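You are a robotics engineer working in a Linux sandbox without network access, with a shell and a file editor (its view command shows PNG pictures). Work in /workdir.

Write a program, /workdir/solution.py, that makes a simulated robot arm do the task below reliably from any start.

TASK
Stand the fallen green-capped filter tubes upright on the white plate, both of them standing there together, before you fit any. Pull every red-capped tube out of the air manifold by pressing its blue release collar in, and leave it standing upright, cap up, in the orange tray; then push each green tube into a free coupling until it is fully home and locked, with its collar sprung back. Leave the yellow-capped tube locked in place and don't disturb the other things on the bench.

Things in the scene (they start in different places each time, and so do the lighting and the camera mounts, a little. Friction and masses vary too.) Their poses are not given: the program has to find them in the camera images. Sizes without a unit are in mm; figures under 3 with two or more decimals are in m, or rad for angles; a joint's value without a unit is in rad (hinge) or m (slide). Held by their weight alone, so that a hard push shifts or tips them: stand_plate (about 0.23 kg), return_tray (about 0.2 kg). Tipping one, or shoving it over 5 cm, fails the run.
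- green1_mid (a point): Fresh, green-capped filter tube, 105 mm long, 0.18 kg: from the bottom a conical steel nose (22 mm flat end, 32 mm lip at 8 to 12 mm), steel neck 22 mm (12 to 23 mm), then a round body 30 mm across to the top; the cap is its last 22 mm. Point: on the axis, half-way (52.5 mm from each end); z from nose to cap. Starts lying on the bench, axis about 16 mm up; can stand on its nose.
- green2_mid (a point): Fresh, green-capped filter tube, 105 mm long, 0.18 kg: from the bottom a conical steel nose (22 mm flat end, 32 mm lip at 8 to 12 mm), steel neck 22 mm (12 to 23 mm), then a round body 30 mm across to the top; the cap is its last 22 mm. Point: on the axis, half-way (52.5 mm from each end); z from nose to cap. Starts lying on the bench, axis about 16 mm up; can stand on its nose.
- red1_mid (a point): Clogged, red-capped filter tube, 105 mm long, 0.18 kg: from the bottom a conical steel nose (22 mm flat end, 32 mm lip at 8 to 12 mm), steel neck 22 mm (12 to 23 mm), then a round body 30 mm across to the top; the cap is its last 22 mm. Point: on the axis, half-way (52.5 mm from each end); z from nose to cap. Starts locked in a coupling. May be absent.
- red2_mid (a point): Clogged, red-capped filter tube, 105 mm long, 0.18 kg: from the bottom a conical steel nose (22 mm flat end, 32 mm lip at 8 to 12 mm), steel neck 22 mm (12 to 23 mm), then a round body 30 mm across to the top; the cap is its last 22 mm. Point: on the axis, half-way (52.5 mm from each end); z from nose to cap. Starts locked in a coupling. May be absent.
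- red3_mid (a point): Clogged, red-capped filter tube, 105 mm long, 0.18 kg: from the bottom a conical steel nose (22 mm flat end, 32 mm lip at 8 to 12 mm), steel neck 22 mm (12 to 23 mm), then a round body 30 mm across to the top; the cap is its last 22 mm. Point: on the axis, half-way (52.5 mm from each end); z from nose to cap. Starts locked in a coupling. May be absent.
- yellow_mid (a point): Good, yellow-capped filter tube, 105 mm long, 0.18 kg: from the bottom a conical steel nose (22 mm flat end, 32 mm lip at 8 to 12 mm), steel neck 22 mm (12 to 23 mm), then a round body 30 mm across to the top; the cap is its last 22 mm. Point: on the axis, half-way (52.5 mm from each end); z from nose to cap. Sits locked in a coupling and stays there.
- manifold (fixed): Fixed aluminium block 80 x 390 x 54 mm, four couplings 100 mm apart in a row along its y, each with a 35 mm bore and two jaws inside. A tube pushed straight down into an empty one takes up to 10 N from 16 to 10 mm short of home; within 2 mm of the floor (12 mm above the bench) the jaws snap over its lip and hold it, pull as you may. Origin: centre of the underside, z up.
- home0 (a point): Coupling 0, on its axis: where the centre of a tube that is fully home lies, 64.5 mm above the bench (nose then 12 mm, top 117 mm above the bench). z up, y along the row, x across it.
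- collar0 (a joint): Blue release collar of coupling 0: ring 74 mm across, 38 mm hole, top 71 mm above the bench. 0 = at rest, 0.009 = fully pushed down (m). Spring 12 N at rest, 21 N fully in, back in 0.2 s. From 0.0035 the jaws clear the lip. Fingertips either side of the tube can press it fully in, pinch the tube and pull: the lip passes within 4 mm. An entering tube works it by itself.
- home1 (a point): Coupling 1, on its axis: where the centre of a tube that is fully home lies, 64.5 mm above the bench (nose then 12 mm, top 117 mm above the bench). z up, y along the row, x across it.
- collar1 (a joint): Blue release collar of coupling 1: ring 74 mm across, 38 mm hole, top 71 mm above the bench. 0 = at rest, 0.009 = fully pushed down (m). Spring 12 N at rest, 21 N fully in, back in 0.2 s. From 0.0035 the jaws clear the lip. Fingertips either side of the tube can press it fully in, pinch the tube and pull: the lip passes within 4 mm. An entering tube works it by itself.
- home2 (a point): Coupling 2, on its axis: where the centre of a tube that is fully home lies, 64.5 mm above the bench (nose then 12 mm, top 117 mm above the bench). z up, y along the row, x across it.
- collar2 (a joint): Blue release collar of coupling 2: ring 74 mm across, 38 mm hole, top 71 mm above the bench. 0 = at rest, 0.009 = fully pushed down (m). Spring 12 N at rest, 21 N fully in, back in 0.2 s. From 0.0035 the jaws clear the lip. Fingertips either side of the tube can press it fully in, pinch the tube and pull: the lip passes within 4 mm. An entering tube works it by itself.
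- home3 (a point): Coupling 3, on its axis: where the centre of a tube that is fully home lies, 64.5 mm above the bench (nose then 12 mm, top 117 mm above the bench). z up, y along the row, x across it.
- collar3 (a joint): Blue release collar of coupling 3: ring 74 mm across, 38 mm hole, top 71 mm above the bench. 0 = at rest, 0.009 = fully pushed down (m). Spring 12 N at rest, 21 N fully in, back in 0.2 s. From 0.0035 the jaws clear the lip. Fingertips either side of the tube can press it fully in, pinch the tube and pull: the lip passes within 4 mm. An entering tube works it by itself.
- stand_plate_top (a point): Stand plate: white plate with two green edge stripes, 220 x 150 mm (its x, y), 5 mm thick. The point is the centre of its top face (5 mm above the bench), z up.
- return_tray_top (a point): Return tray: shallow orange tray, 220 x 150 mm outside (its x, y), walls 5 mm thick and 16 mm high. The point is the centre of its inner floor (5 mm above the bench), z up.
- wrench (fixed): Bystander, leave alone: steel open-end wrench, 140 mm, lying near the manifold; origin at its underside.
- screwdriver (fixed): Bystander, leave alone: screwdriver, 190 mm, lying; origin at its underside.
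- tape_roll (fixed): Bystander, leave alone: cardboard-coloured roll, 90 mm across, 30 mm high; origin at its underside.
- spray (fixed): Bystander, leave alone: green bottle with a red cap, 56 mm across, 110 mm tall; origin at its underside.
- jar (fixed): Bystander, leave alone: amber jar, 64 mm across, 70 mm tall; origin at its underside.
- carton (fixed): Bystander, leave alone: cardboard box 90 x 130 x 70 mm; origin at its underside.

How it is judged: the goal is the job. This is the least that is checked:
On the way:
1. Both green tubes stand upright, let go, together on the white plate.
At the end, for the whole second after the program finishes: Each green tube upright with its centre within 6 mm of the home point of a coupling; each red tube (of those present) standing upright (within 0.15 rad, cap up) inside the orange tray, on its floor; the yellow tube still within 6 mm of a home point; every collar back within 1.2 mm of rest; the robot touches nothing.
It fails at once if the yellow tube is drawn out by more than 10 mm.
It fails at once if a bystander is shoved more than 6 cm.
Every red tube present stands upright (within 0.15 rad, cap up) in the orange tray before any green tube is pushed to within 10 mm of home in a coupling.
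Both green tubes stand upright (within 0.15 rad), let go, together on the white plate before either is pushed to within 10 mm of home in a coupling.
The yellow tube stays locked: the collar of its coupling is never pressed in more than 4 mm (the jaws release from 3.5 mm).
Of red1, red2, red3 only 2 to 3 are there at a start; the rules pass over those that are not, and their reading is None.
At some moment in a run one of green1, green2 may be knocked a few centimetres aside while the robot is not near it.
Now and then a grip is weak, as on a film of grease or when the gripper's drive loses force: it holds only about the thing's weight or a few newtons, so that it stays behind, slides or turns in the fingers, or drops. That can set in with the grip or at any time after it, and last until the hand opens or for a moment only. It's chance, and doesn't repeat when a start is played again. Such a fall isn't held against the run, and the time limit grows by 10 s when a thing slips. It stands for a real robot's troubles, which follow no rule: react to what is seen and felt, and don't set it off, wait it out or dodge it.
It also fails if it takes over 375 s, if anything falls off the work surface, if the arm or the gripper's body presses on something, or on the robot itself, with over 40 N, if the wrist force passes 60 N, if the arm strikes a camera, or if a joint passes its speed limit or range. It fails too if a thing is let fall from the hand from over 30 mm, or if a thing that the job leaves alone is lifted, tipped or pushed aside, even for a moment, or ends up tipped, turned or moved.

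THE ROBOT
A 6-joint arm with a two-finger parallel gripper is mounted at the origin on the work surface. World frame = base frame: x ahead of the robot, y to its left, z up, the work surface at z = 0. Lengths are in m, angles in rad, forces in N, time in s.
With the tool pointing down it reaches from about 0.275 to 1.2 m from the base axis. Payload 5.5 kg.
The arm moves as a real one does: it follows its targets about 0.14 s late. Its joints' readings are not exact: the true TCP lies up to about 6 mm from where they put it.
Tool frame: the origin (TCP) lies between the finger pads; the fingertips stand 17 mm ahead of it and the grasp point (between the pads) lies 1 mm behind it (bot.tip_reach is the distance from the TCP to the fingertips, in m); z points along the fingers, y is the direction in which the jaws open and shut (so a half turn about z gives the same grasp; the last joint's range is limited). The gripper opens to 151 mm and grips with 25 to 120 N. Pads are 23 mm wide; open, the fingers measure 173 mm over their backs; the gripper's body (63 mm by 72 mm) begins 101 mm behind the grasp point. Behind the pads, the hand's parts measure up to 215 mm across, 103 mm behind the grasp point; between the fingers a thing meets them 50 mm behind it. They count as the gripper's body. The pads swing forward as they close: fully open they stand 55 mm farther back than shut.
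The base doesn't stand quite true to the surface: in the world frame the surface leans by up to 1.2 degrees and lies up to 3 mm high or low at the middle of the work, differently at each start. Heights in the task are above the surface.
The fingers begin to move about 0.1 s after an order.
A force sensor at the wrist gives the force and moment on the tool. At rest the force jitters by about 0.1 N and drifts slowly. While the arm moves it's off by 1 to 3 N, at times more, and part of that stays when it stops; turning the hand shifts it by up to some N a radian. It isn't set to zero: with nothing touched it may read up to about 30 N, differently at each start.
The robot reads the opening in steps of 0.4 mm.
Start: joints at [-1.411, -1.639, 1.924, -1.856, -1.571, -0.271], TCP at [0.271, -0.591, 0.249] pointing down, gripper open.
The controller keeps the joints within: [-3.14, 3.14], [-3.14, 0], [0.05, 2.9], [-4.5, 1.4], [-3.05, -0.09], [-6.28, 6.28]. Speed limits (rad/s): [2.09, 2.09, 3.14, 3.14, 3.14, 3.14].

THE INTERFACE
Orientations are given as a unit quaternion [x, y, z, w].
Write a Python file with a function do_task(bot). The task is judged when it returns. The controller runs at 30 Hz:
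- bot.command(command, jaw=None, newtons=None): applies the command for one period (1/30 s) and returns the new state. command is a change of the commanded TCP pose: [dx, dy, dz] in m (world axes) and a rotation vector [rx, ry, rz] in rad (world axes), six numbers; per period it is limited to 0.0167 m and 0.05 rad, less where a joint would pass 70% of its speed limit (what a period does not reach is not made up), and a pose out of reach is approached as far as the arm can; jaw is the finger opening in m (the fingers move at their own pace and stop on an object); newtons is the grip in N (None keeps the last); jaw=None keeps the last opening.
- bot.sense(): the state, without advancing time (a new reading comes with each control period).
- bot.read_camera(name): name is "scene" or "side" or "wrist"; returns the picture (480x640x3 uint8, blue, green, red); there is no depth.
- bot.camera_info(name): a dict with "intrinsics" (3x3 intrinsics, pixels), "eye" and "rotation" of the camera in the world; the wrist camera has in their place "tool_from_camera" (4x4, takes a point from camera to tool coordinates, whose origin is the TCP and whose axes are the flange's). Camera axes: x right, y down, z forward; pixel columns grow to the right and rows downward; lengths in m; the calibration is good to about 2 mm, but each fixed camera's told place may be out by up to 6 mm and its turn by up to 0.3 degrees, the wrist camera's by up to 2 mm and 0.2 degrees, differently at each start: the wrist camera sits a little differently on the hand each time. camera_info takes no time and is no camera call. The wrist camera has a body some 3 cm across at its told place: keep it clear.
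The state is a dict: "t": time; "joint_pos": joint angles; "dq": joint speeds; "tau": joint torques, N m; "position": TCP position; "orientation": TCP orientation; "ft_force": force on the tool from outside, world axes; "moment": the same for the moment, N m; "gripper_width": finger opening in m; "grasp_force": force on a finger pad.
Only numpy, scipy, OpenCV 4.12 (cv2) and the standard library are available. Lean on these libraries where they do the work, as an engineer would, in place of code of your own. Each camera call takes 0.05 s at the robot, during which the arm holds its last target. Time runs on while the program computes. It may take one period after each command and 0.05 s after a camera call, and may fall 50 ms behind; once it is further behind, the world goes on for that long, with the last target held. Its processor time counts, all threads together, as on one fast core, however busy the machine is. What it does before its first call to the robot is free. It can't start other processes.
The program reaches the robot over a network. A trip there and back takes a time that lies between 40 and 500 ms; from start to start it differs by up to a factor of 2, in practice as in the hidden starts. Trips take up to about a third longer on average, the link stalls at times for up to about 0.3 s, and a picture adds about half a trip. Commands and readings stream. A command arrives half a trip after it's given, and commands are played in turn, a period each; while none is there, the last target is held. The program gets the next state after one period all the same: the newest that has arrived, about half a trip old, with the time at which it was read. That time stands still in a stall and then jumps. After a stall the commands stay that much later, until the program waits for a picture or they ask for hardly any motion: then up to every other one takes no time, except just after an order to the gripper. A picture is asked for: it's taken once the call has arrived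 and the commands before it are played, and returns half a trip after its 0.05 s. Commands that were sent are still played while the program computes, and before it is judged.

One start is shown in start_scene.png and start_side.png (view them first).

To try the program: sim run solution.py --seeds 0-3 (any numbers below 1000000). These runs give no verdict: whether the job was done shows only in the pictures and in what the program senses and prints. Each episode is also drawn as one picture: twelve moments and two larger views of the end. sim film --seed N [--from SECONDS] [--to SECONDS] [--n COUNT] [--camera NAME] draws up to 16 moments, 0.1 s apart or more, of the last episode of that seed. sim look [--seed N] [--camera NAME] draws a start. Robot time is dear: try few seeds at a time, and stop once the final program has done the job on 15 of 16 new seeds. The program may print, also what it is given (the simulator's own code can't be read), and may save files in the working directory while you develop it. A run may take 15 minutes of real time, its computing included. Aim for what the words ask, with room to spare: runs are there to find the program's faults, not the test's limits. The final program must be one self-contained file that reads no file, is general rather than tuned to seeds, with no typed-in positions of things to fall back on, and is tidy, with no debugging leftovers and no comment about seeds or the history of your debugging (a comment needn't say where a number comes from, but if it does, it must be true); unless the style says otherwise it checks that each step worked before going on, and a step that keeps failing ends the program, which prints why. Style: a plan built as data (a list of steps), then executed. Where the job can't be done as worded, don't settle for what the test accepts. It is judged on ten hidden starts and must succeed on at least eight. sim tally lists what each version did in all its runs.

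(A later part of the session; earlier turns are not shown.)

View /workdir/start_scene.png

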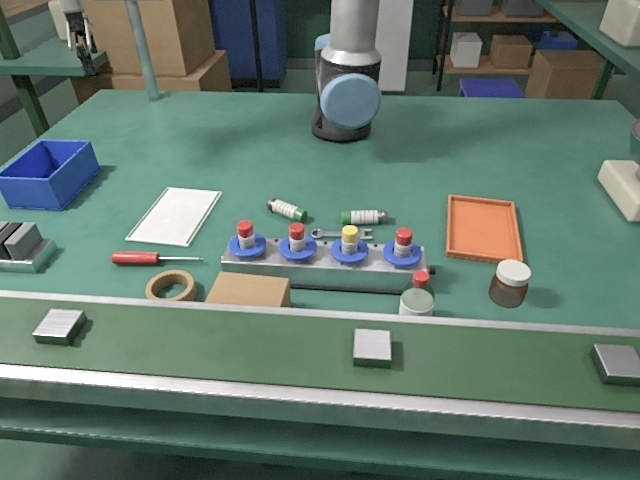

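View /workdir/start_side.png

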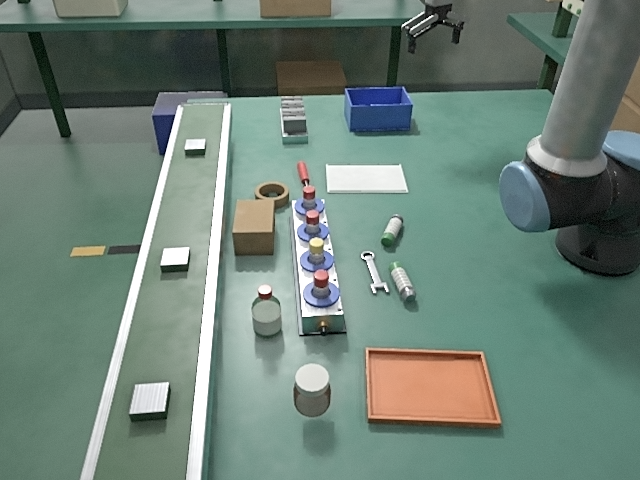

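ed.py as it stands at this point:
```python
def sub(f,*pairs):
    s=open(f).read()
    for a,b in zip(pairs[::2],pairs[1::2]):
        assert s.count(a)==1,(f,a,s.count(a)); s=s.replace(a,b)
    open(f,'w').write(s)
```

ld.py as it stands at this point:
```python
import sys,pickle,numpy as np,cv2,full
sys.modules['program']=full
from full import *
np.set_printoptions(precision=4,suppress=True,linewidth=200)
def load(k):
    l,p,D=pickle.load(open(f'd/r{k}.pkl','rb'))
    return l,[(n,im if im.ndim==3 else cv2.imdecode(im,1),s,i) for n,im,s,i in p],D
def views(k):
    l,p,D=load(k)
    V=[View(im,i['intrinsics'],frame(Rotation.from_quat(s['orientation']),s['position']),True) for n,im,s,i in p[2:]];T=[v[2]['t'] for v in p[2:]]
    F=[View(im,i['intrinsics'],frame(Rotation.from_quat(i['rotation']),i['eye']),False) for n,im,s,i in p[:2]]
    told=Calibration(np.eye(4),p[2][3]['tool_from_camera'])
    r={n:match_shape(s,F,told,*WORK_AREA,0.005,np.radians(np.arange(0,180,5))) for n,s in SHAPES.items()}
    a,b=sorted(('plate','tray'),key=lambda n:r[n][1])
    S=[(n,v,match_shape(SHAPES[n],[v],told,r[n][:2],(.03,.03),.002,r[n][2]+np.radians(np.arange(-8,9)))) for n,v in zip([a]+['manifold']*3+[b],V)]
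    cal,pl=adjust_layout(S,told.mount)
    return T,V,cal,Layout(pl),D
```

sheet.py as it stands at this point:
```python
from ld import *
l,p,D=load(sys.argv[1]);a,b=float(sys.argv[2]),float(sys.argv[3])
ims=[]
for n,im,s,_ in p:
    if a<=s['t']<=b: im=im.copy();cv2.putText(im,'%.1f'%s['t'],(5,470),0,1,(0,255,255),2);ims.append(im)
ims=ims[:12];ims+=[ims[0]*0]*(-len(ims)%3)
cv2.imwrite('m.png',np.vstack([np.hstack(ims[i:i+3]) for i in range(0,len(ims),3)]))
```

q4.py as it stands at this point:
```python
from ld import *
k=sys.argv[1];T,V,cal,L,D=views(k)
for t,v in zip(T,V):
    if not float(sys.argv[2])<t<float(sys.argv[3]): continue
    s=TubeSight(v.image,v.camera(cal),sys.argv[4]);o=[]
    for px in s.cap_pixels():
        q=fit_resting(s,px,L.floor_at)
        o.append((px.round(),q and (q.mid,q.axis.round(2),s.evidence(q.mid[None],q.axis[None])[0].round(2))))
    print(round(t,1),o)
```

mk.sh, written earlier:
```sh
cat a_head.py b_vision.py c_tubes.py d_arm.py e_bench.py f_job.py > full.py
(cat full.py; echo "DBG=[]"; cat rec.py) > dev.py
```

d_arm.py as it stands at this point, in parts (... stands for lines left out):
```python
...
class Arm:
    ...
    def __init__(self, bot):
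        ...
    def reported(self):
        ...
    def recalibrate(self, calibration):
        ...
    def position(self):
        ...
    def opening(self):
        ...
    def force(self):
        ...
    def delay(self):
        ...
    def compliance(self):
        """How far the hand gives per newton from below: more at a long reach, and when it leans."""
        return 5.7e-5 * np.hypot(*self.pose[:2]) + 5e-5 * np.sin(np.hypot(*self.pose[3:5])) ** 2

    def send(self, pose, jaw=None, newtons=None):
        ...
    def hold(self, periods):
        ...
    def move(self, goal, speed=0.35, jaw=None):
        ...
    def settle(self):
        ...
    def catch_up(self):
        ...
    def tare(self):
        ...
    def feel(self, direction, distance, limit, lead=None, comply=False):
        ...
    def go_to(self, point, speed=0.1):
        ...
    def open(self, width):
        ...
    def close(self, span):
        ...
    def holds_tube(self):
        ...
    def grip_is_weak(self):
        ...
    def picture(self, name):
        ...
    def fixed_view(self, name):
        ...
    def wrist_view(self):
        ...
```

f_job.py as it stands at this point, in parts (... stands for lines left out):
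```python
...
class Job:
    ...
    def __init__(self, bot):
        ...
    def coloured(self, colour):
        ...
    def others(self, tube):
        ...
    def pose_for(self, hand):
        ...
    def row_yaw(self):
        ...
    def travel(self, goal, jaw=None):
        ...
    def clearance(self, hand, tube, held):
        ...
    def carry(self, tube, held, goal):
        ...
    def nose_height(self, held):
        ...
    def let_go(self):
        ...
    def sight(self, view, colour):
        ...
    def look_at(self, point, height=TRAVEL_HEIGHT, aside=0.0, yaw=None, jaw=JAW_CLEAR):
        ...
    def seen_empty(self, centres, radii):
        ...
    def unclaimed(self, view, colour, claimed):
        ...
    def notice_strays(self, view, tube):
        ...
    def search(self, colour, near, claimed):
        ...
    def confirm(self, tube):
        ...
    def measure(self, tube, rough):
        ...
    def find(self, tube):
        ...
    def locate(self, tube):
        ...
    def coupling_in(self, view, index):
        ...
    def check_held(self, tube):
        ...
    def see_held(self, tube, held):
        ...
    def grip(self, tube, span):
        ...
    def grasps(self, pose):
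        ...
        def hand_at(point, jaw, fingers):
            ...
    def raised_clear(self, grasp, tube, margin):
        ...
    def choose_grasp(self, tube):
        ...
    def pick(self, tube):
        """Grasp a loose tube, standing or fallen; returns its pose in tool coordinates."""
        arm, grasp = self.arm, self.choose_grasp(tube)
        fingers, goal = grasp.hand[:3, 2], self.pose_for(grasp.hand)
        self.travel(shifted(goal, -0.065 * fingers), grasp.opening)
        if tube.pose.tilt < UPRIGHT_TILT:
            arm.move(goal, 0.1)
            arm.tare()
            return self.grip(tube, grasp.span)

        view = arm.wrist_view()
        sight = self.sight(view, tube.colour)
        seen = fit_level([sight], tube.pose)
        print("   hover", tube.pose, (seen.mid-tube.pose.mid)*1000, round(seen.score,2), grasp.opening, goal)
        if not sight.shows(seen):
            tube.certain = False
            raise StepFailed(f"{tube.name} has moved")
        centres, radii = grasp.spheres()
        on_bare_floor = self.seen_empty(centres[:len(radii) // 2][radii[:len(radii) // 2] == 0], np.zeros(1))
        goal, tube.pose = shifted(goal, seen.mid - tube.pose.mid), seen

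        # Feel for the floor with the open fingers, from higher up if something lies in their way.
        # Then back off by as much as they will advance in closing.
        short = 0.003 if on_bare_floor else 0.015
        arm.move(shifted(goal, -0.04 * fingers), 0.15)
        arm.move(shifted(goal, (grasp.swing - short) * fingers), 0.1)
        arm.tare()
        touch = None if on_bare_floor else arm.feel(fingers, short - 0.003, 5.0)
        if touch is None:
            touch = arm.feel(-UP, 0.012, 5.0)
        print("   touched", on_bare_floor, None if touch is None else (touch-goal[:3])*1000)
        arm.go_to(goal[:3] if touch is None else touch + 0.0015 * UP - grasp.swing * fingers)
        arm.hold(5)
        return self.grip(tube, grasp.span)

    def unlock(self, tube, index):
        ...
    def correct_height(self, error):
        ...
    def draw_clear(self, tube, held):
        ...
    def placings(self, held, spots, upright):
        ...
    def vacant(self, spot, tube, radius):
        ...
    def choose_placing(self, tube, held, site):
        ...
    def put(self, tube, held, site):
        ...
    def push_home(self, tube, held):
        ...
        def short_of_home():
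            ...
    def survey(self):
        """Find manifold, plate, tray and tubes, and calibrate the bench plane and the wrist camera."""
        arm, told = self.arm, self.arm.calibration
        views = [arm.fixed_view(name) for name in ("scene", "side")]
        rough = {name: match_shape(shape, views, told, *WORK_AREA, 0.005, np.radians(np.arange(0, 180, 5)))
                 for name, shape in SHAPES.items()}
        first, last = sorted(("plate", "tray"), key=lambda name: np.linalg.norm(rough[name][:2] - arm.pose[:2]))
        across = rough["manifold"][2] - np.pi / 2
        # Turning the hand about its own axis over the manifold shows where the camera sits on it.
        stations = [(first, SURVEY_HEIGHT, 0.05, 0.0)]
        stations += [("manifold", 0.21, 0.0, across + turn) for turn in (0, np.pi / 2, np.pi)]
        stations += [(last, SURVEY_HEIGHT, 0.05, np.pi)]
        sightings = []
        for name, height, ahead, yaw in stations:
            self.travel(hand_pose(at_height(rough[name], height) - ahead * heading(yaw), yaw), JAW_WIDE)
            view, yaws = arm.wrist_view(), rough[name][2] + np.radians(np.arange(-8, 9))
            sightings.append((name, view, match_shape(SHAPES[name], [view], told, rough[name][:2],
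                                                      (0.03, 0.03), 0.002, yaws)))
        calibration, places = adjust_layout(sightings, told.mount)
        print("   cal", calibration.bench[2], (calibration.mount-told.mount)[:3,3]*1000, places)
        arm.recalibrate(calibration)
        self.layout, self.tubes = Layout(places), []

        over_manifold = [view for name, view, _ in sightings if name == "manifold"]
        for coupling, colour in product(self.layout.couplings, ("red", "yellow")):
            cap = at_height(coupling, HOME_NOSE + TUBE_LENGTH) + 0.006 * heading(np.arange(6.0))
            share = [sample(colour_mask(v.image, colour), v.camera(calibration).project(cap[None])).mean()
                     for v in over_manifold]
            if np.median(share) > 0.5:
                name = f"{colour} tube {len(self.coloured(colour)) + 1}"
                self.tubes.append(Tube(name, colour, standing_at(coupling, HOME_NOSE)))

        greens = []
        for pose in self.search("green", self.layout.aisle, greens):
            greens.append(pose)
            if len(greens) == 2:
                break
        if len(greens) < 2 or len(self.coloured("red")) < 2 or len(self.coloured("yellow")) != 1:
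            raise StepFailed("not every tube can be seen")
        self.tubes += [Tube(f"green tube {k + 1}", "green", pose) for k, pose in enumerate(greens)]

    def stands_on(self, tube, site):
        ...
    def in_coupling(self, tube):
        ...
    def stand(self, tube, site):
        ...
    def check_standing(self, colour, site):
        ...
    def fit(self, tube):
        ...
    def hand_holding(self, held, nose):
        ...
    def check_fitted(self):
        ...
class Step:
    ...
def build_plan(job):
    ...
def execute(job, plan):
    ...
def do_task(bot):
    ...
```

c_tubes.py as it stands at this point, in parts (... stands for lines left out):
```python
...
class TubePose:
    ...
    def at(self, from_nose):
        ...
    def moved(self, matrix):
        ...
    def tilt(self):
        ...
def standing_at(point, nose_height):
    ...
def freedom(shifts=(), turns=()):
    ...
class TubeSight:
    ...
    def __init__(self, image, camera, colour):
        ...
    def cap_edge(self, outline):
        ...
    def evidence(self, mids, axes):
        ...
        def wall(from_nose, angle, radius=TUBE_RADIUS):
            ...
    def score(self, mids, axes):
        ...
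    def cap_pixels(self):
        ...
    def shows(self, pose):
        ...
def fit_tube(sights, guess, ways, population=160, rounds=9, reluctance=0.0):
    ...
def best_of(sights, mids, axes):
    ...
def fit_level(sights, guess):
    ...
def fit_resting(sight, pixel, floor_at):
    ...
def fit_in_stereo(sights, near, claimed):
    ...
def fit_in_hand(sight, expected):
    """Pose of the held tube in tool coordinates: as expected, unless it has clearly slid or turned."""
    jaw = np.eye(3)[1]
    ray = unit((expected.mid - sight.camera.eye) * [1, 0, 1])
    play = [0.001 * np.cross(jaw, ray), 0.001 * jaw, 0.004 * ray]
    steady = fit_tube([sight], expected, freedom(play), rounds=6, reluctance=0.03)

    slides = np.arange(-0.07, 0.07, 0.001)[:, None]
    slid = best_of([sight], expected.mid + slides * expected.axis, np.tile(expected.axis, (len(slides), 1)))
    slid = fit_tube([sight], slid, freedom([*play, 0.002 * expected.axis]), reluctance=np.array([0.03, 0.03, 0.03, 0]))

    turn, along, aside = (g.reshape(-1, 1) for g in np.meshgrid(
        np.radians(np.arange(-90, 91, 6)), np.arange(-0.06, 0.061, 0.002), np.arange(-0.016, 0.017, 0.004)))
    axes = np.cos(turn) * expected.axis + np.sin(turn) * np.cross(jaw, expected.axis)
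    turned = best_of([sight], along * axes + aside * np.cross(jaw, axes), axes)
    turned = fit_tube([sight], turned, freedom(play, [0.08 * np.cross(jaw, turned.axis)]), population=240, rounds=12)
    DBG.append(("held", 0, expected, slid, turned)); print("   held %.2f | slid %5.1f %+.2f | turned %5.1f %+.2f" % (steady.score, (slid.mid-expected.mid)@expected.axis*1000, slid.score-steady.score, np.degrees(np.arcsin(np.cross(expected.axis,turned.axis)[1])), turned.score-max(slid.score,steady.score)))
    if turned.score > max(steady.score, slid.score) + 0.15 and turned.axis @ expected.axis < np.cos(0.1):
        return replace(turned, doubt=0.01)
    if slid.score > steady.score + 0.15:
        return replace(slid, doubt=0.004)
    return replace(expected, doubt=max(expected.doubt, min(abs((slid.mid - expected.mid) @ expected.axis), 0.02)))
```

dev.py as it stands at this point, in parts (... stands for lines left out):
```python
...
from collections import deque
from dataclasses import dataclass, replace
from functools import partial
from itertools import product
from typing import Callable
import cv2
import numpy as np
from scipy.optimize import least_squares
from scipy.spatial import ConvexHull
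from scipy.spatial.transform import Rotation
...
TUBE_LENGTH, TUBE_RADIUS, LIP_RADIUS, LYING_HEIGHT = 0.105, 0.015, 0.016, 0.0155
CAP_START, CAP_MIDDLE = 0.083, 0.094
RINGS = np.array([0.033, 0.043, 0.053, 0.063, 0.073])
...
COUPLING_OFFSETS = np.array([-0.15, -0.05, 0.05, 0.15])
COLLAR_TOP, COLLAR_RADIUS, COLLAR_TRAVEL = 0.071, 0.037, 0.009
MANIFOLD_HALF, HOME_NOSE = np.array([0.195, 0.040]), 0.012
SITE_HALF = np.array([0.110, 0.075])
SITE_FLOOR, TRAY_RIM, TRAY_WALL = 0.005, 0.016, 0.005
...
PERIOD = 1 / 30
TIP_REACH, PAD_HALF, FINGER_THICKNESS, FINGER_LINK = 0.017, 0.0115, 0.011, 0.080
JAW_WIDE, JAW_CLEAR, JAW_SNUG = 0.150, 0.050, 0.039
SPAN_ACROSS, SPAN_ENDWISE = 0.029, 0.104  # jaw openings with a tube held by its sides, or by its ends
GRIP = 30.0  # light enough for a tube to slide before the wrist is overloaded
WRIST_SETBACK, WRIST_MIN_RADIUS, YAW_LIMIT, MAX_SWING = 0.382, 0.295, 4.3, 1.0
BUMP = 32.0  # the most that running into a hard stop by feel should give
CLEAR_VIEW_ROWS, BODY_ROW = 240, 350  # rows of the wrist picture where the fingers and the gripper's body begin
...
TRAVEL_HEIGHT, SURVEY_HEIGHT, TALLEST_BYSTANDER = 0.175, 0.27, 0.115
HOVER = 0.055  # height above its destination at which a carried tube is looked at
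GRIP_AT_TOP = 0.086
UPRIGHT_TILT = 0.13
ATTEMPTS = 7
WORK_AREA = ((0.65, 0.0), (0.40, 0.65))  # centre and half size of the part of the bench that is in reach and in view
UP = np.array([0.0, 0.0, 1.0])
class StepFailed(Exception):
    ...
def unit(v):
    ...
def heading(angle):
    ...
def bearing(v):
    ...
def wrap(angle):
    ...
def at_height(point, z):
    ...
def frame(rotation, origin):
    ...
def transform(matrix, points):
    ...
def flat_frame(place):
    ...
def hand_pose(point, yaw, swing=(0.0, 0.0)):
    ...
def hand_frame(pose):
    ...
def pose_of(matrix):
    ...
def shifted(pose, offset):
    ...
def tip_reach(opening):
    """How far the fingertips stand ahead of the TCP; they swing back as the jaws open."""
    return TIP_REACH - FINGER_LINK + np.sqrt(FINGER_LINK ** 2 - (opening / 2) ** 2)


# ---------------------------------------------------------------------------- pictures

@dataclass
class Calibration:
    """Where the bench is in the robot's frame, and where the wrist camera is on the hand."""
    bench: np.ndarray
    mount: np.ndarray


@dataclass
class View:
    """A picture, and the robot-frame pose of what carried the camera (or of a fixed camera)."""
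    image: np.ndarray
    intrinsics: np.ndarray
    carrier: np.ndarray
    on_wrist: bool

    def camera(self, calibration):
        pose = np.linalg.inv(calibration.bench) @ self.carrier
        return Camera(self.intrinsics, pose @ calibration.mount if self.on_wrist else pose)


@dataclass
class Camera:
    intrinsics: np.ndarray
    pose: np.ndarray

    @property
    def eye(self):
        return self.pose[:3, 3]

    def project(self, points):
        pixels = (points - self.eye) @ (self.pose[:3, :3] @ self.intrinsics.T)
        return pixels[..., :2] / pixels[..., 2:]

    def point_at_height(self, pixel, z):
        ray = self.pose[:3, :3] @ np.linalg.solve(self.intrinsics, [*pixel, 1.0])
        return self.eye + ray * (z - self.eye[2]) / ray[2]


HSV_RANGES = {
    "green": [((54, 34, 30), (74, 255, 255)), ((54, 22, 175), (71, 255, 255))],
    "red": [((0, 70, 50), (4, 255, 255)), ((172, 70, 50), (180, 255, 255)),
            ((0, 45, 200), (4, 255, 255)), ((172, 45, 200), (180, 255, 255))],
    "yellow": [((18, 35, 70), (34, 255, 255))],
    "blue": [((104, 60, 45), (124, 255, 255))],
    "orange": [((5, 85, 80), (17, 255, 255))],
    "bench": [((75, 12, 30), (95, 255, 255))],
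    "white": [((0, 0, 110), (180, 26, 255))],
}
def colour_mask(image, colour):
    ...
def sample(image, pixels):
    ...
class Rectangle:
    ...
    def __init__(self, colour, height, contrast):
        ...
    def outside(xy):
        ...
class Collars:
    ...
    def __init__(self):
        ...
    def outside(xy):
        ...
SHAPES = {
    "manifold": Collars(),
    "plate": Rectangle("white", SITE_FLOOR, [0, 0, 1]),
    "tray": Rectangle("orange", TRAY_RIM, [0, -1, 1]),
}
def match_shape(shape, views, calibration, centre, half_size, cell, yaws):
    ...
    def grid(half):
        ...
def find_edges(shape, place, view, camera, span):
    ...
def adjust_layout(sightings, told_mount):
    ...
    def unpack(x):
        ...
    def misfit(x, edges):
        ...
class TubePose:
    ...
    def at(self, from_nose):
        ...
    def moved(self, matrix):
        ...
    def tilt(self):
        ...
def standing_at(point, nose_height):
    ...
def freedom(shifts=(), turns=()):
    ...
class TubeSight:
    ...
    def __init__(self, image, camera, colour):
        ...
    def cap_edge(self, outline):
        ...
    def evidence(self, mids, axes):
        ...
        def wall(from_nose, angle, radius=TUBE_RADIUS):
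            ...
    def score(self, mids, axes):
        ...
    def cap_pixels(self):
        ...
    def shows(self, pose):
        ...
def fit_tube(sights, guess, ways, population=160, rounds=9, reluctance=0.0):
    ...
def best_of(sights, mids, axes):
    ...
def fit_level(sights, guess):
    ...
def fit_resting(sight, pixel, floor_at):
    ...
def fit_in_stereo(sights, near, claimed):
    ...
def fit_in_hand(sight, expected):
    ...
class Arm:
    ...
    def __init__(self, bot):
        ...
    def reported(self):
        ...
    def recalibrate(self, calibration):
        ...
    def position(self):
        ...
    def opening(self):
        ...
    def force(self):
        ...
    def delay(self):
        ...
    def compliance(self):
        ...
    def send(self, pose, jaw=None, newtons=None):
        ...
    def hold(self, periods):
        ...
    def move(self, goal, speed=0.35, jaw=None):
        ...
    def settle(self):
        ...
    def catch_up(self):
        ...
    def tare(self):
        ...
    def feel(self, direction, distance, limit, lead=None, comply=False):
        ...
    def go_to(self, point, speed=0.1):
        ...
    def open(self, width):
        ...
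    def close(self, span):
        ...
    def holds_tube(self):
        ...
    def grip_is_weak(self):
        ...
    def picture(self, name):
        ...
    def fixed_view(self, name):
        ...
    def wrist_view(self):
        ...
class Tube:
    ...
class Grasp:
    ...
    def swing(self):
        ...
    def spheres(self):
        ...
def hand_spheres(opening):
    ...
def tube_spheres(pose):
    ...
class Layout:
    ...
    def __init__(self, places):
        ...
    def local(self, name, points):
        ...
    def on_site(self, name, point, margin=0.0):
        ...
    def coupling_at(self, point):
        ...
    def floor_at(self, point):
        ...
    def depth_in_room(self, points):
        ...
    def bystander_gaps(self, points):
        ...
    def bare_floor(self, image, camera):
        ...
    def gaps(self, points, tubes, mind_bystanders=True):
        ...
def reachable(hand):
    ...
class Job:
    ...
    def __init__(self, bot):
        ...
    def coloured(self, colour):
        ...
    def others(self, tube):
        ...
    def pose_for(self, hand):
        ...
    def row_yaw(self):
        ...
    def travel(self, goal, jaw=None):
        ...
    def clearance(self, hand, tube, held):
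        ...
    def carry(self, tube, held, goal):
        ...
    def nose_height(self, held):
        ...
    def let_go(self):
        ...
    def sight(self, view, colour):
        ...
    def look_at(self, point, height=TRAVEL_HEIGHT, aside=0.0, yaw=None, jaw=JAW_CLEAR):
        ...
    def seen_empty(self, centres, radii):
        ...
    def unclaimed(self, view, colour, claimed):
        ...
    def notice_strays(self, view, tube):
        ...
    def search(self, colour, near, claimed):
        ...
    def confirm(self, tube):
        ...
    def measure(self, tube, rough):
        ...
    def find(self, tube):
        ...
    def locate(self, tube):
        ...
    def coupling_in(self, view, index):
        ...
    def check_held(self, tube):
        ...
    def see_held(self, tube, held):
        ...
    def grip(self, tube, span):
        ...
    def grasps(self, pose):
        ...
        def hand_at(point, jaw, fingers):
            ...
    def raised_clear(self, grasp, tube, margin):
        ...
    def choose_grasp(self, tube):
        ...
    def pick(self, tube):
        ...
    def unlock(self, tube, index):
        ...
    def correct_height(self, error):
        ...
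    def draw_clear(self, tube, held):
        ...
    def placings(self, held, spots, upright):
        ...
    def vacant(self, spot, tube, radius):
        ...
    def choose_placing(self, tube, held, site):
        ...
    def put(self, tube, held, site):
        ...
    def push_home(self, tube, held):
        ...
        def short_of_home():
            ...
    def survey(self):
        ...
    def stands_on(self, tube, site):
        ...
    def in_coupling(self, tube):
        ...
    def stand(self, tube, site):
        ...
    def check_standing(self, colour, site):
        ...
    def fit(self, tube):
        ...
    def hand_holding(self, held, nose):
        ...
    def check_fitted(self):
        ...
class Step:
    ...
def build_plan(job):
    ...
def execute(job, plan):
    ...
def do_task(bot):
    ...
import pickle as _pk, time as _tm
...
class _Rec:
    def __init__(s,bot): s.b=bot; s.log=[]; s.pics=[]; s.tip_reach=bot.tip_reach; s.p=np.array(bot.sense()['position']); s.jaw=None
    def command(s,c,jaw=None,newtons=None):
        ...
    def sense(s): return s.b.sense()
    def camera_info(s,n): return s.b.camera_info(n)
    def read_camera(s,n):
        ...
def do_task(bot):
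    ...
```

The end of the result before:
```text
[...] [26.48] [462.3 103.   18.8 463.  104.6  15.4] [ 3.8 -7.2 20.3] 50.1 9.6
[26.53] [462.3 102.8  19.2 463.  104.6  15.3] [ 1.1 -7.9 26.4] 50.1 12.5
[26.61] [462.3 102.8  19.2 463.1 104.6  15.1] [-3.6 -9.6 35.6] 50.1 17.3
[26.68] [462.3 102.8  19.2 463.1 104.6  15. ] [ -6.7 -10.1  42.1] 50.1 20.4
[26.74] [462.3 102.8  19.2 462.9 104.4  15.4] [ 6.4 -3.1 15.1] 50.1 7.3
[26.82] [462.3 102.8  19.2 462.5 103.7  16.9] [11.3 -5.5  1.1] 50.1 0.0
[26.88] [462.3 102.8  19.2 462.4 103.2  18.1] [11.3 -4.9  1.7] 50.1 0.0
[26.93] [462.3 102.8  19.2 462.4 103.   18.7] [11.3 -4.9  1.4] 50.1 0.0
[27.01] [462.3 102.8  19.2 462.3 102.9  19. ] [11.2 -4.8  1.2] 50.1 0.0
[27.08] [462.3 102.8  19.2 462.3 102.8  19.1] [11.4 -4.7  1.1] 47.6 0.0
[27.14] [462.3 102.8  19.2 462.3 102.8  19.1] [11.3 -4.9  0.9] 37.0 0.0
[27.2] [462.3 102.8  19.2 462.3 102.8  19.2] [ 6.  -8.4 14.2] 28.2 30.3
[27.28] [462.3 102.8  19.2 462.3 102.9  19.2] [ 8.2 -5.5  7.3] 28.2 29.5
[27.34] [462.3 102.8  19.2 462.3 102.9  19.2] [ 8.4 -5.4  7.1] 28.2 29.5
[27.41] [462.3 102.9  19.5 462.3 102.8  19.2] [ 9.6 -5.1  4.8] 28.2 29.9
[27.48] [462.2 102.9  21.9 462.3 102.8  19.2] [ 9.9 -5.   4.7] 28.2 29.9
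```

```bash
cd /workdir && cat > e1.py <<'E'
from ed import sub
sub('d_arm.py','+ 5e-5 * np.sin','+ 2e-5 * np.sin')
sub('f_job.py','touch = arm.feel(-UP, 0.012, 5.0)','touch = arm.feel(-UP, 0.012, 3.5)')
sub('c_tubes.py','''    slides = np.arange(-0.07, 0.07, 0.001)[:, None]
''','''    slides = np.arange(-0.07, 0.002, 0.001)[:, None]  # under its weight it can only slide nose first
''')
E
python3 e1.py; sh mk.sh 7
```

View /workdir/m.png

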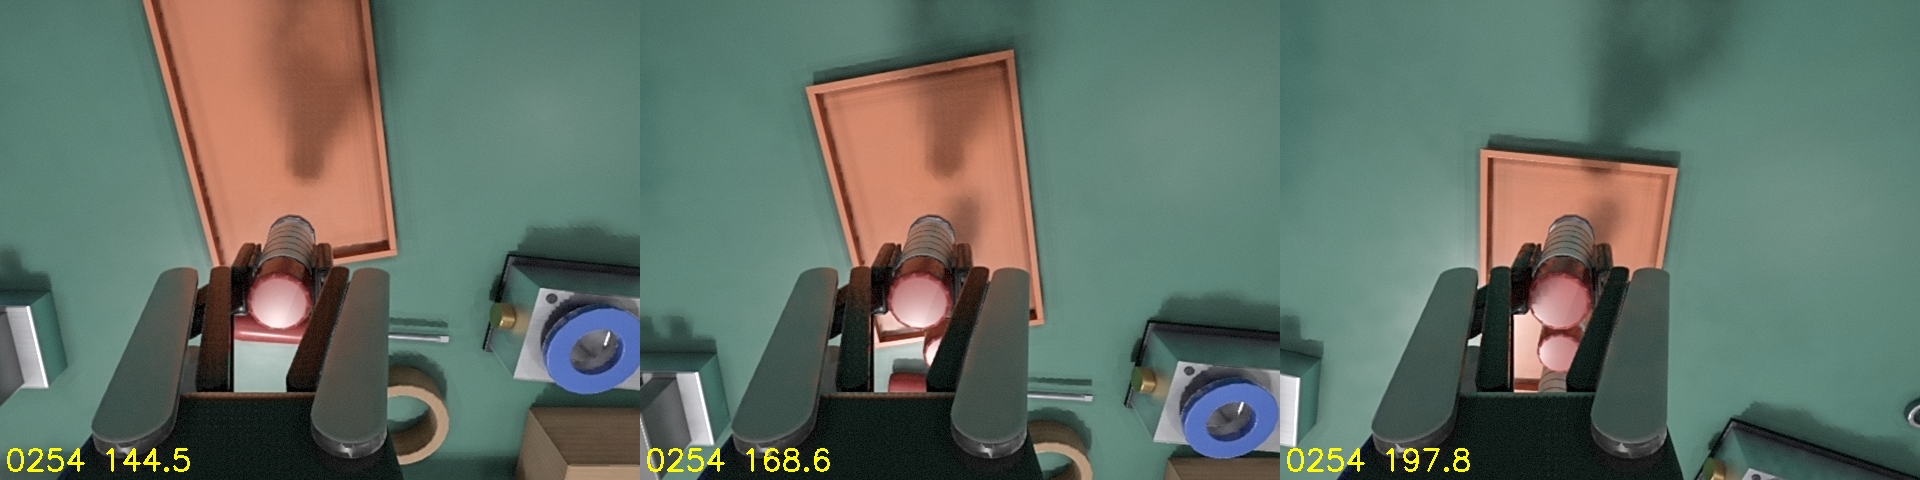

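```bash
cd /workdir && cat > q10.py <<'E'
from ld import *
import glob
from multiprocessing import Pool
cv2.setNumThreads(1)
def run(k):
    T,V,cal,L,D=views(k);o=k
    for c in L.couplings:
        cap=at_height(c,.117)+.006*heading(np.arange(6.));r=[]
        for v in V[1:4]:
            px=v.camera(cal).project(cap[None]);hsv=cv2.cvtColor(np.uint8(sample(v.image,px).mean(axis=1,keepdims=True)),cv2.COLOR_BGR2HSV)[0,0]
            r.append('%3d,%3d,%3d:%d%d'%(*hsv,sample(colour_mask(v.image,'red'),px).mean()*9,sample(colour_mask(v.image,'yellow'),px).mean()*9))
        o+='\n   '+'  '.join(r)
    return o
with Pool(4) as p: print('\n'.join(p.map(run,[f[3:7] for f in sorted(glob.glob('d/r[0-9]*.pkl'))])))
E
OMP_NUM_THREADS=1 python3 q10.py
```

```text
0254
     0,123,183:90  120,  9, 57:00    0,114,195:90
    24,108,213:09   24,102,223:09   23, 86,230:09
     0,131,185:90    0,140,149:90    0,116,198:90
     0,123,182:90    1,125, 61:30    0,127,193:90
0265
     0, 97,200:90  173, 66, 85:20    0,132,180:90
    28, 94,223:09   28, 97,213:09   28, 97,214:09
     0,124,189:90    0,125,177:90    0,127,179:90
     0,126,188:90    0,129,115:60    0,135,178:90
0402
    26, 95,217:09  120, 11, 46:00   26, 76,231:09
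     0,137,186:90    0,104,201:90    0,118,198:90
     0,133,177:90    0,133,193:90    0,128,187:90
     0,136,172:90    0,129,121:60    0,113,185:90
2853
     0, 94,203:90   96, 29, 44:00    0, 84,209:90
   113, 85,138:00  114, 72,167:00  113, 71,143:00
     0,131,156:90  178,112,178:90    0,121,168:90
    21,110,194:09   22,111,131:06   21,109,201:09
3838
    29, 94,209:09   83, 24, 43:00   29, 99,200:09
     0,129,191:90    0,118,186:90    0,134,183:90
     0,111,195:90    0,130,192:90    0,133,184:90
   112,112,187:00  108, 16, 81:00  112,124,168:00
4420
     0,128,195:90  173, 16, 64:00    0, 71,216:90
   179,129,193:90  179,109,206:90  179, 76,216:90
   179,125,189:90  179,119,204:90  179,112,198:90
    27, 98,208:09   27, 98,125:06   27, 95,217:09
4423
     0, 94,208:90   83, 19, 53:00    0,133,188:90
   179,113,199:90  179,115,198:90    0,125,189:90
   179,126,190:90  179,124,187:90  179,126,186:90
    24,104,210:09   24,102,105:04   24,106,207:09
4508
   112,114,172:00   50, 11, 70:00  111,117,157:00
     0,130,184:90    0,127,195:90    0,132,181:90
     0,114,208:90  179,132,195:90    0,127,203:90
    24, 75,221:09   23, 95,134:06   24, 91,214:09
4797
     0,137,186:90   90, 43, 42:00    0,134,194:90
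     0,136,195:90    0,133,197:90    0,130,206:90
     0,123,199:90    0,134,206:90    0,111,212:90
    24,103,217:09   23,100,222:09   23, 86,231:09
4881
     0,136,188:90   75, 27, 38:00    0,133,193:90
     0,137,197:90    0,133,171:90    0,128,204:90
     0,121,201:90    0,131,209:90    0, 98,213:90
    22,107,222:09   21,100,150:06   21, 88,236:09
5275
    24, 91,215:09  120,  4, 72:00   23,108,206:09
     0,128,207:90    0,134,196:90    0,142,200:90
   179,113,213:90    0,139,195:90    0,137,203:90
   179, 53,239:70    0,122, 65:30    0,130,206:90
6215
   111,131,187:00  120, 11, 69:00  113, 96,213:00
   179,134,213:90  179,124,223:90  179, 96,226:90
   179,136,207:90  179,128,205:90  179,117,213:90
    23,107,214:09   23,101,137:06   23, 92,216:09
7309
    26, 95,225:09   90, 45, 45:00   26, 97,224:09
     0,114,190:90    0,125,190:90    0,118,192:90
     0,113,178:90    0,128,173:90    0,128,176:90
     0,126,158:90    0,124,154:90    0,128,159:90
8308
    26, 69,225:09  105, 45, 68:00   26, 87,222:09
   179,120,198:90  179, 78,206:90  179,119,203:90
   113,106,157:00  113, 26, 88:00  113, 69,115:00
     0,135,189:90  179,133,109:60  179,130,188:90
9512
    23, 97,224:09   90, 54, 38:00   23,104,219:09
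   179,112,209:90    0,120,210:90    0,122,203:90
     0,126,195:90  179,121,194:90    0,128,187:90
     0,137,173:90    0,131,113:60    0,125,170:90
```

```bash
cd /workdir && cat > e1.py <<'E'
from ed import sub
sub('f_job.py','if np.median(share) > 0.5:','if max(share) > 0.5:  # glare or a finger may hide the cap in some of the pictures')
sub('a_head.py','((0, 45, 200), (4, 255, 255)), ((172, 45, 200), (180, 255, 255))','((0, 35, 200), (4, 255, 255)), ((172, 35, 200), (180, 255, 255))')
E
python3 e1.py; sh mk.sh 7
cat > inj.py <<'E'
_cmd=_Rec.command
def _inj(s,c,jaw=None,newtons=None):
    d=s.__dict__
    if jaw==0.0 and s.p[2]>0.06: d['n']=d.get('n',0)+1
    if d.get('n',0)==N_GRIP and s.p[2]>0.125 or 'k' in d:
        d['k']=d.get('k',0)+1
        if d['k']==WAIT: jaw=0.034; print('INJECT',s.log[-1][0],s.p)
        if d['k']==WAIT+10 and s.jaw==0.034: jaw=0.0
    return _cmd(s,c,jaw,newtons)
_Rec.command=_inj
E
i=0; for p in "1 62" "2 85" "1 125" "4 55"; do set -- $p; i=$((i+1)); (cat dev.py; echo "N_GRIP=$1;WAIT=$2"; cat inj.py) > dev$i.py; done
for i in 1 2 3 4; do sim run dev$i.py --seeds $((23+i)) > o$i.txt 2>&1 & done; wait; cat o?.txt | cut -c1-170 | grep -v "   put\|   cal\|touched\|   coup\|   collar"
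```

```text
seed 24: ran (173.61 s, 6.11 s of it while the program computed)
  peaks (forces smoothed over 0.04 s; joint_speed as a share of its limit): {'wrist_N': 23.14, 'joint_speed': 0.48}
  printed:
    KEY 1405
     16.0 s  done: survey the bench
       hover TubePose(mid=array([ 0.4626, -0.1222,  0.0155]), axis=array([-0.2287,  0.9735,  0.    ]), score=np.float64(1.7673815131187438), doubt=0.0) [0.5677 0.3393 0. 
       held 1.30 | slid   0.8 +0.00 | turned  -0.8 +0.02
     41.2 s  done: stand green tube 1 on the plate
       hover TubePose(mid=array([0.4705, 0.1226, 0.0155]), axis=array([ 0.3035, -0.9528,  0.    ]), score=np.float64(1.761909818649292), doubt=0.0) [-1.4118 -0.4303  0.  
       held 1.40 | slid   0.7 +0.00 | turned  -1.1 +0.02
     68.1 s  done: stand green tube 2 on the plate
       hover TubePose(mid=array([ 0.5577, -0.4575,  0.0155]), axis=array([ 0.2261, -0.9741,  0.    ]), score=np.float64(1.7247928619384765), doubt=0.0) [ 0.7813 -1.2374  
       held 1.32 | slid   2.1 +0.02 | turned  -1.4 +0.04
     96.4 s  check the plate: green tube 1 was laid aside, to be taken with a better grip
       hover TubePose(mid=array([ 0.4507, -0.0057,  0.0155]), axis=array([-0.0091, -1.    ,  0.    ]), score=np.float64(1.7916602611541748), doubt=0.0) [-1.1654  0.1668  
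       held 1.37 | slid   0.6 +0.00 | turned  -1.5 +0.03
    118.8 s  check the plate: green tube 1 had to be stood up again
    118.8 s  done: check the plate
       held 0.97 | slid   2.3 +0.01 | turned   1.0 +0.04
       held 1.03 | slid   2.1 +0.01 | turned   1.0 +0.02
    INJECT 135.2917 [ 0.5576 -0.0599  0.1548]
    138.8 s  move red tube 1 to the tray: red tube 1 is not in the hand
    144.7 s  move red tube 1 to the tray: there is no room to grasp red tube 1
    149.9 s  move red tube 1 to the tray: there is no room to grasp red tube 1
    155.1 s  move red tube 1 to the tray: there is no room to grasp red tube 1
    160.4 s  move red tube 1 to the tray: there is no room to grasp red tube 1
    165.9 s  move red tube 1 to the tray: there is no room to grasp red tube 1
    171.1 s  move red tube 1 to the tray: there is no room to grasp red tube 1
    giving up: 'move red tube 1 to the tray' failed 7 times
seed 24 drawn, picture: /workdir/pics/film_29_24.png
1 run
seed 25: ran (241.44 s, 6.19 s of it while the program computed)
  peaks (forces smoothed over 0.04 s; joint_speed as a share of its limit): {'wrist_N': 24.63, 'joint_speed': 0.52}
  printed:
    KEY 7241
     15.9 s  done: survey the bench
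       hover TubePose(mid=array([ 0.4675, -0.1151,  0.0155]), axis=array([ 0.4063, -0.9137,  0.    ]), score=np.float64(1.7010122776031493), doubt=0.0) [-0.6393 -0.6107  
       held 1.14 | slid   0.4 -0.00 | turned   4.5 +0.01
     39.4 s  done: stand green tube 1 on the plate
       hover TubePose(mid=array([0.4839, 0.1256, 0.0155]), axis=array([0.4003, 0.9164, 0.    ]), score=np.float64(1.704699492454529), doubt=0.0) [-0.1343  1.526   0.    ]
       held 1.08 | slid   0.7 -0.00 | turned  -0.7 +0.02
     66.4 s  done: stand green tube 2 on the plate
     68.0 s  done: check the plate
       held 0.99 | slid   2.5 +0.02 | turned   1.0 +0.03
       held 1.00 | slid   2.7 +0.02 | turned   0.7 +0.02
       held 0.93 | slid   2.3 +0.02 | turned   1.0 +0.02
     95.1 s  done: move red tube 1 to the tray
       held 1.04 | slid   3.8 +0.03 | turned   1.0 +0.04
       held 1.00 | slid   3.0 +0.02 | turned   0.7 +0.02
    INJECT 112.9667 [0.5286 0.0842 0.1473]
    115.6 s  move red tube 2 to the tray: red tube 2 is not in the hand
       hover TubePose(mid=array([0.5113, 0.1716, 0.0155]), axis=array([-0.2032,  0.9791,  0.    ]), score=np.float64(1.767415851354599), doubt=0.0) [-0.1066  1.3613  0.  
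       held 1.32 | slid   0.8 +0.03 | turned  -2.1 +0.02
    142.8 s  done: move red tube 2 to the tray
       held 1.22 | slid  -0.1 +0.00 | turned   1.4 +0.05
       held 1.28 | slid  -0.7 +0.00 | turned   1.3 +0.02
       held 1.15 | slid   0.7 +0.00 | turned   0.2 +0.01
    168.8 s  done: move red tube 3 to the tray
    171.7 s  done: check the tray
    176.7 s  done: check the plate
       held 1.18 | slid  -7.5 -0.05 | turned   0.4 +0.07
       pushed -2.1101119458389226 [ 0.6521 -0.1832  0.0974] [-4.3435  4.4695 21.1017]
    202.4 s  done: fit green tube 1
       held 1.14 | slid  -5.2 -0.08 | turned   0.5 +0.07
       pushed -2.656791475666321 [ 0.6556 -0.0829  0.0969] [-4.8943  3.3624 21.0269]
    229.6 s  done: fit green tube 2
    234.1 s  done: check the manifold
    239.2 s  done: check the tray
    the job is done
seed 25 drawn, picture: /workdir/pics/film_31_25.png
1 run
seed 26: ran (297.2 s, 7.5 s of it while the program computed)
  peaks (forces smoothed over 0.04 s; joint_speed as a share of its limit): {'wrist_N': 26.98, 'joint_speed': 0.59}
  printed:
    KEY 8440
     16.4 s  done: survey the bench
       hover TubePose(mid=array([ 0.4625, -0.1112,  0.0155]), axis=array([-0.2247, -0.9744,  0.    ]), score=np.float64(1.7466498732566833), doubt=0.0) [-1.396  -1.3052  
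       held 1.21 | slid  -0.1 +0.00 | turned  -1.4 +0.02
     40.0 s  done: stand green tube 1 on the plate
       hover TubePose(mid=array([0.479 , 0.1211, 0.0155]), axis=array([-0.1993,  0.9799,  0.    ]), score=np.float64(1.7382137417793273), doubt=0.0) [0.1774 1.9712 0.    
       held 1.18 | slid   0.7 +0.00 | turned   1.7 +0.03
     66.4 s  done: stand green tube 2 on the plate
     66.4 s  done: check the plate
       held 1.12 | slid  -0.7 +0.00 | turned  -0.5 +0.01
       held 1.35 | slid  -1.3 +0.00 | turned  -0.2 +0.01
    INJECT 86.1417 [0.4578 0.2614 0.13  ]
     88.9 s  move red tube 1 to the tray: red tube 1 is not in the hand
       hover TubePose(mid=array([0.4995, 0.3685, 0.0205]), axis=array([-0.4248,  0.9053,  0.    ]), score=np.float64(1.6359038591384887), doubt=0.0) [-0.3282  0.9119  0. 
       held 1.19 | slid   0.5 +0.00 | turned  -1.1 +0.03
    114.8 s  done: move red tube 1 to the tray
       held 1.13 | slid  -0.3 +0.00 | turned   0.2 +0.00
       held 1.26 | slid  -0.5 +0.00 | turned   0.2 +0.00
       held 0.92 | slid   1.7 +0.00 | turned   0.4 +0.01
    143.1 s  done: move red tube 2 to the tray
       held 1.15 | slid   0.7 +0.00 | turned   0.3 +0.00
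       held 1.15 | slid   0.6 +0.00 | turned   0.5 +0.01
       held 1.00 | slid   1.1 +0.00 | turned   0.3 +0.01
    169.6 s  done: move red tube 3 to the tray
    172.5 s  done: check the tray
       hover TubePose(mid=array([ 0.4909, -0.4228,  0.0205]), axis=array([-0.8464, -0.5326,  0.    ]), score=np.float64(1.6793315529823303), doubt=0.0) [-0.3152  0.7875  
    206.1 s  check the plate: green tube 2 was laid aside, to be taken with a better grip
       hover TubePose(mid=array([ 0.4544, -0.0276,  0.0155]), axis=array([ 0.0401, -0.9992,  0.    ]), score=np.float64(1.7387637853622437), doubt=0.0) [-0.2532 -0.7945  
       held 1.25 | slid  -0.1 +0.00 | turned  -0.7 +0.01
    230.2 s  check the plate: green tube 2 had to be stood up again
    230.2 s  done: check the plate
       held 1.24 | slid  -7.1 -0.20 | turned   0.4 +0.06
       pushed -2.235206088765967 [ 0.6722 -0.1693  0.0973] [-7.6211  1.9638 21.2682]
    255.2 s  done: fit green tube 1
       held 1.11 | slid  -7.0 -0.13 | turned   0.4 +0.05
       pushed -1.7105443366217907 [ 0.6674 -0.069   0.0977] [-7.9728  1.4079 21.07  ]
    283.9 s  done: fit green tube 2
    289.6 s  done: check the manifold
    294.9 s  done: check the tray
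    the job is done
seed 26 drawn, picture: /workdir/pics/film_32_26.png
1 run
seed 27: ran (198.22 s, 5.32 s of it while the program computed)
  peaks (forces smoothed over 0.04 s; joint_speed as a share of its limit): {'wrist_N': 24.6, 'joint_speed': 0.5}
  printed:
    KEY 1316
     14.7 s  done: survey the bench
       hover TubePose(mid=array([ 0.4705, -0.1274,  0.0155]), axis=array([-0.4801, -0.8772,  0.    ]), score=np.float64(1.726520037651062), doubt=0.0) [-1.7708 -1.0168  0
       held 1.10 | slid  -0.8 +0.00 | turned   5.9 +0.09
     38.2 s  done: stand green tube 1 on the plate
       hover TubePose(mid=array([0.4614, 0.1304, 0.0155]), axis=array([0.4076, 0.9131, 0.    ]), score=np.float64(1.7038344621658326), doubt=0.0) [-0.0372  0.9328  0.    
       held 1.12 | slid  -0.0 +0.00 | turned   1.0 +0.01
     58.8 s  done: stand green tube 2 on the plate
     60.3 s  done: check the plate
       held 1.00 | slid   2.3 +0.01 | turned   0.8 +0.02
       held 1.11 | slid   1.5 +0.01 | turned   0.4 +0.00
       held 1.05 | slid   1.3 +0.00 | turned   0.3 +0.00
     85.3 s  done: move red tube 1 to the tray
       held 0.93 | slid   1.0 +0.00 | turned   0.2 +0.00
       held 1.03 | slid   1.6 +0.00 | turned   0.3 +0.01
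       held 0.83 | slid   2.9 +0.01 | turned   6.0 -0.01
    111.3 s  done: move red tube 2 to the tray
    111.3 s  done: check the tray
    116.2 s  done: check the plate
       held 0.99 | slid  -5.3 -0.26 | turned   0.1 +0.06
       pushed -2.300952785093329 [0.6777 0.1363 0.0974] [-5.0339  0.4342 21.1743]
    136.6 s  done: fit green tube 1
    INJECT 143.3 [0.6336 0.0832 0.2081]
    145.2 s  fit green tube 2: green tube 2 is not in the hand
       hover TubePose(mid=array([0.5806, 0.1217, 0.0155]), axis=array([-0.1264,  0.992 ,  0.    ]), score=np.float64(1.7039493799209595), doubt=0.0) [0.1898 1.7026 0.    
       held 1.37 | slid   0.7 +0.00 | turned  -0.4 +0.01
       held 1.00 | slid  -0.0 +0.00 | turned   0.5 +0.01
       pushed 0.2733868208945923 [0.6723 0.0359 0.0997] [-8.2002  0.9208 21.4959]
    187.8 s  done: fit green tube 2
    192.8 s  done: check the manifold
    196.0 s  done: check the tray
    the job is done
seed 27 drawn, picture: /workdir/pics/film_30_27.png
1 run
Traceback (most recent call last):
  File "/workdir/e1.py", line 3, in <module>
    sub('a_head.py','((0, 45, 200), (4, 255, 255)), ((172, 45, 200), (180, 255, 255))','((0, 35, 200), (4, 255, 255)), ((172, 35, 200), (180, 255, 255))')
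    ~~~^^^^^^^^^^^^^^^^^^^^^^^^^^^^^^^^^^^^^^^^^^^^^^^^^^^^^^^^^^^^^^^^^^^^^^^^^^^^^^^^^^^^^^^^^^^^^^^^^^^^^^^^^^^^^^^^^^^^^^^^^^^^^^^^^^^^^^^^^^^^^^^^^^^
  File "/workdir/ed.py", line 4, in sub
    assert s.count(a)==1,(f,a,s.count(a)); s=s.replace(a,b)
           ^^^^^^^^^^^^^
AssertionError: ('a_head.py', '((0, 45, 200), (4, 255, 255)), ((172, 45, 200), (180, 255, 255))', 0)
```

```bash
cd /workdir && cat > e1.py <<'E'
from ed import sub
sub('b_vision.py','((0, 45, 200), (4, 255, 255)), ((172, 45, 200), (180, 255, 255))','((0, 35, 200), (4, 255, 255)), ((172, 35, 200), (180, 255, 255))')
sub('c_tubes.py','np.arange(-0.07, 0.002, 0.001)','np.arange(-0.07, 0.005, 0.001)')
E
python3 e1.py; sh mk.sh 7; python3 sheet.py 1405 138 148;  OMP_NUM_THREADS=1 python3 q4.py 1405 138 148 red
```

View /workdir/m.png

```text
141.4 [(array([352., 190.]), (array([ 0.6075, -0.0076,  0.0525]), array([0., 0., 1.]), array([0.73, 0.01, 0.55], dtype=float32))), (array([ 30., 228.]), (array([ 0.6436, -0.3242,  0.0525]), array([0., 0., 1.]), array([ 0.55, -0.  , -0.  ], dtype=float32))), (array([401., 249.]), (array([0.6611, 0.0412, 0.0645]), array([0., 0., 1.]), array([0.74, 0.04, 0.14], dtype=float32))), (array([507., 249.]), (array([0.6619, 0.141 , 0.0645]), array([0., 0., 1.]), array([0.69, 0.07, 0.09], dtype=float32)))]
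142.9 [(array([388., 193.]), (array([ 0.607 , -0.0101,  0.0525]), array([0., 0., 1.]), array([0.72, 0.  , 0.86], dtype=float32))), (array([ 10., 239.]), None), (array([595., 269.]), (array([0.662 , 0.1415, 0.0645]), array([0., 0., 1.]), array([0.68, 0.31, 0.11], dtype=float32))), (array([458., 271.]), (array([0.6615, 0.0412, 0.0645]), array([0., 0., 1.]), array([0.73, 0.15, 0.2 ], dtype=float32)))]
144.7 [(array([206., 193.]), (array([0.606 , 0.0059, 0.0525]), array([0., 0., 1.]), array([ 0.71,  0.02, -0.03], dtype=float32))), (array([257., 271.]), (array([0.6612, 0.0415, 0.0645]), array([0., 0., 1.]), array([0.62, 0.08, 0.2 ], dtype=float32)))]
146.5 [(array([317., 160.]), (array([ 0.6095, -0.0048,  0.0525]), array([0., 0., 1.]), array([0.69, 0.01, 0.27], dtype=float32))), (array([ 13., 203.]), (array([ 0.6495, -0.2833,  0.0525]), array([0., 0., 1.]), array([0.58, 0.02, 0.05], dtype=float32))), (array([365., 218.]), (array([0.6607, 0.0412, 0.0645]), array([0., 0., 1.]), array([0.75, 0.03, 0.26], dtype=float32))), (array([475., 219.]), (array([0.6623, 0.1412, 0.0645]), array([0., 0., 1.]), array([0.76, 0.06, 0.1 ], dtype=float32)))]
```

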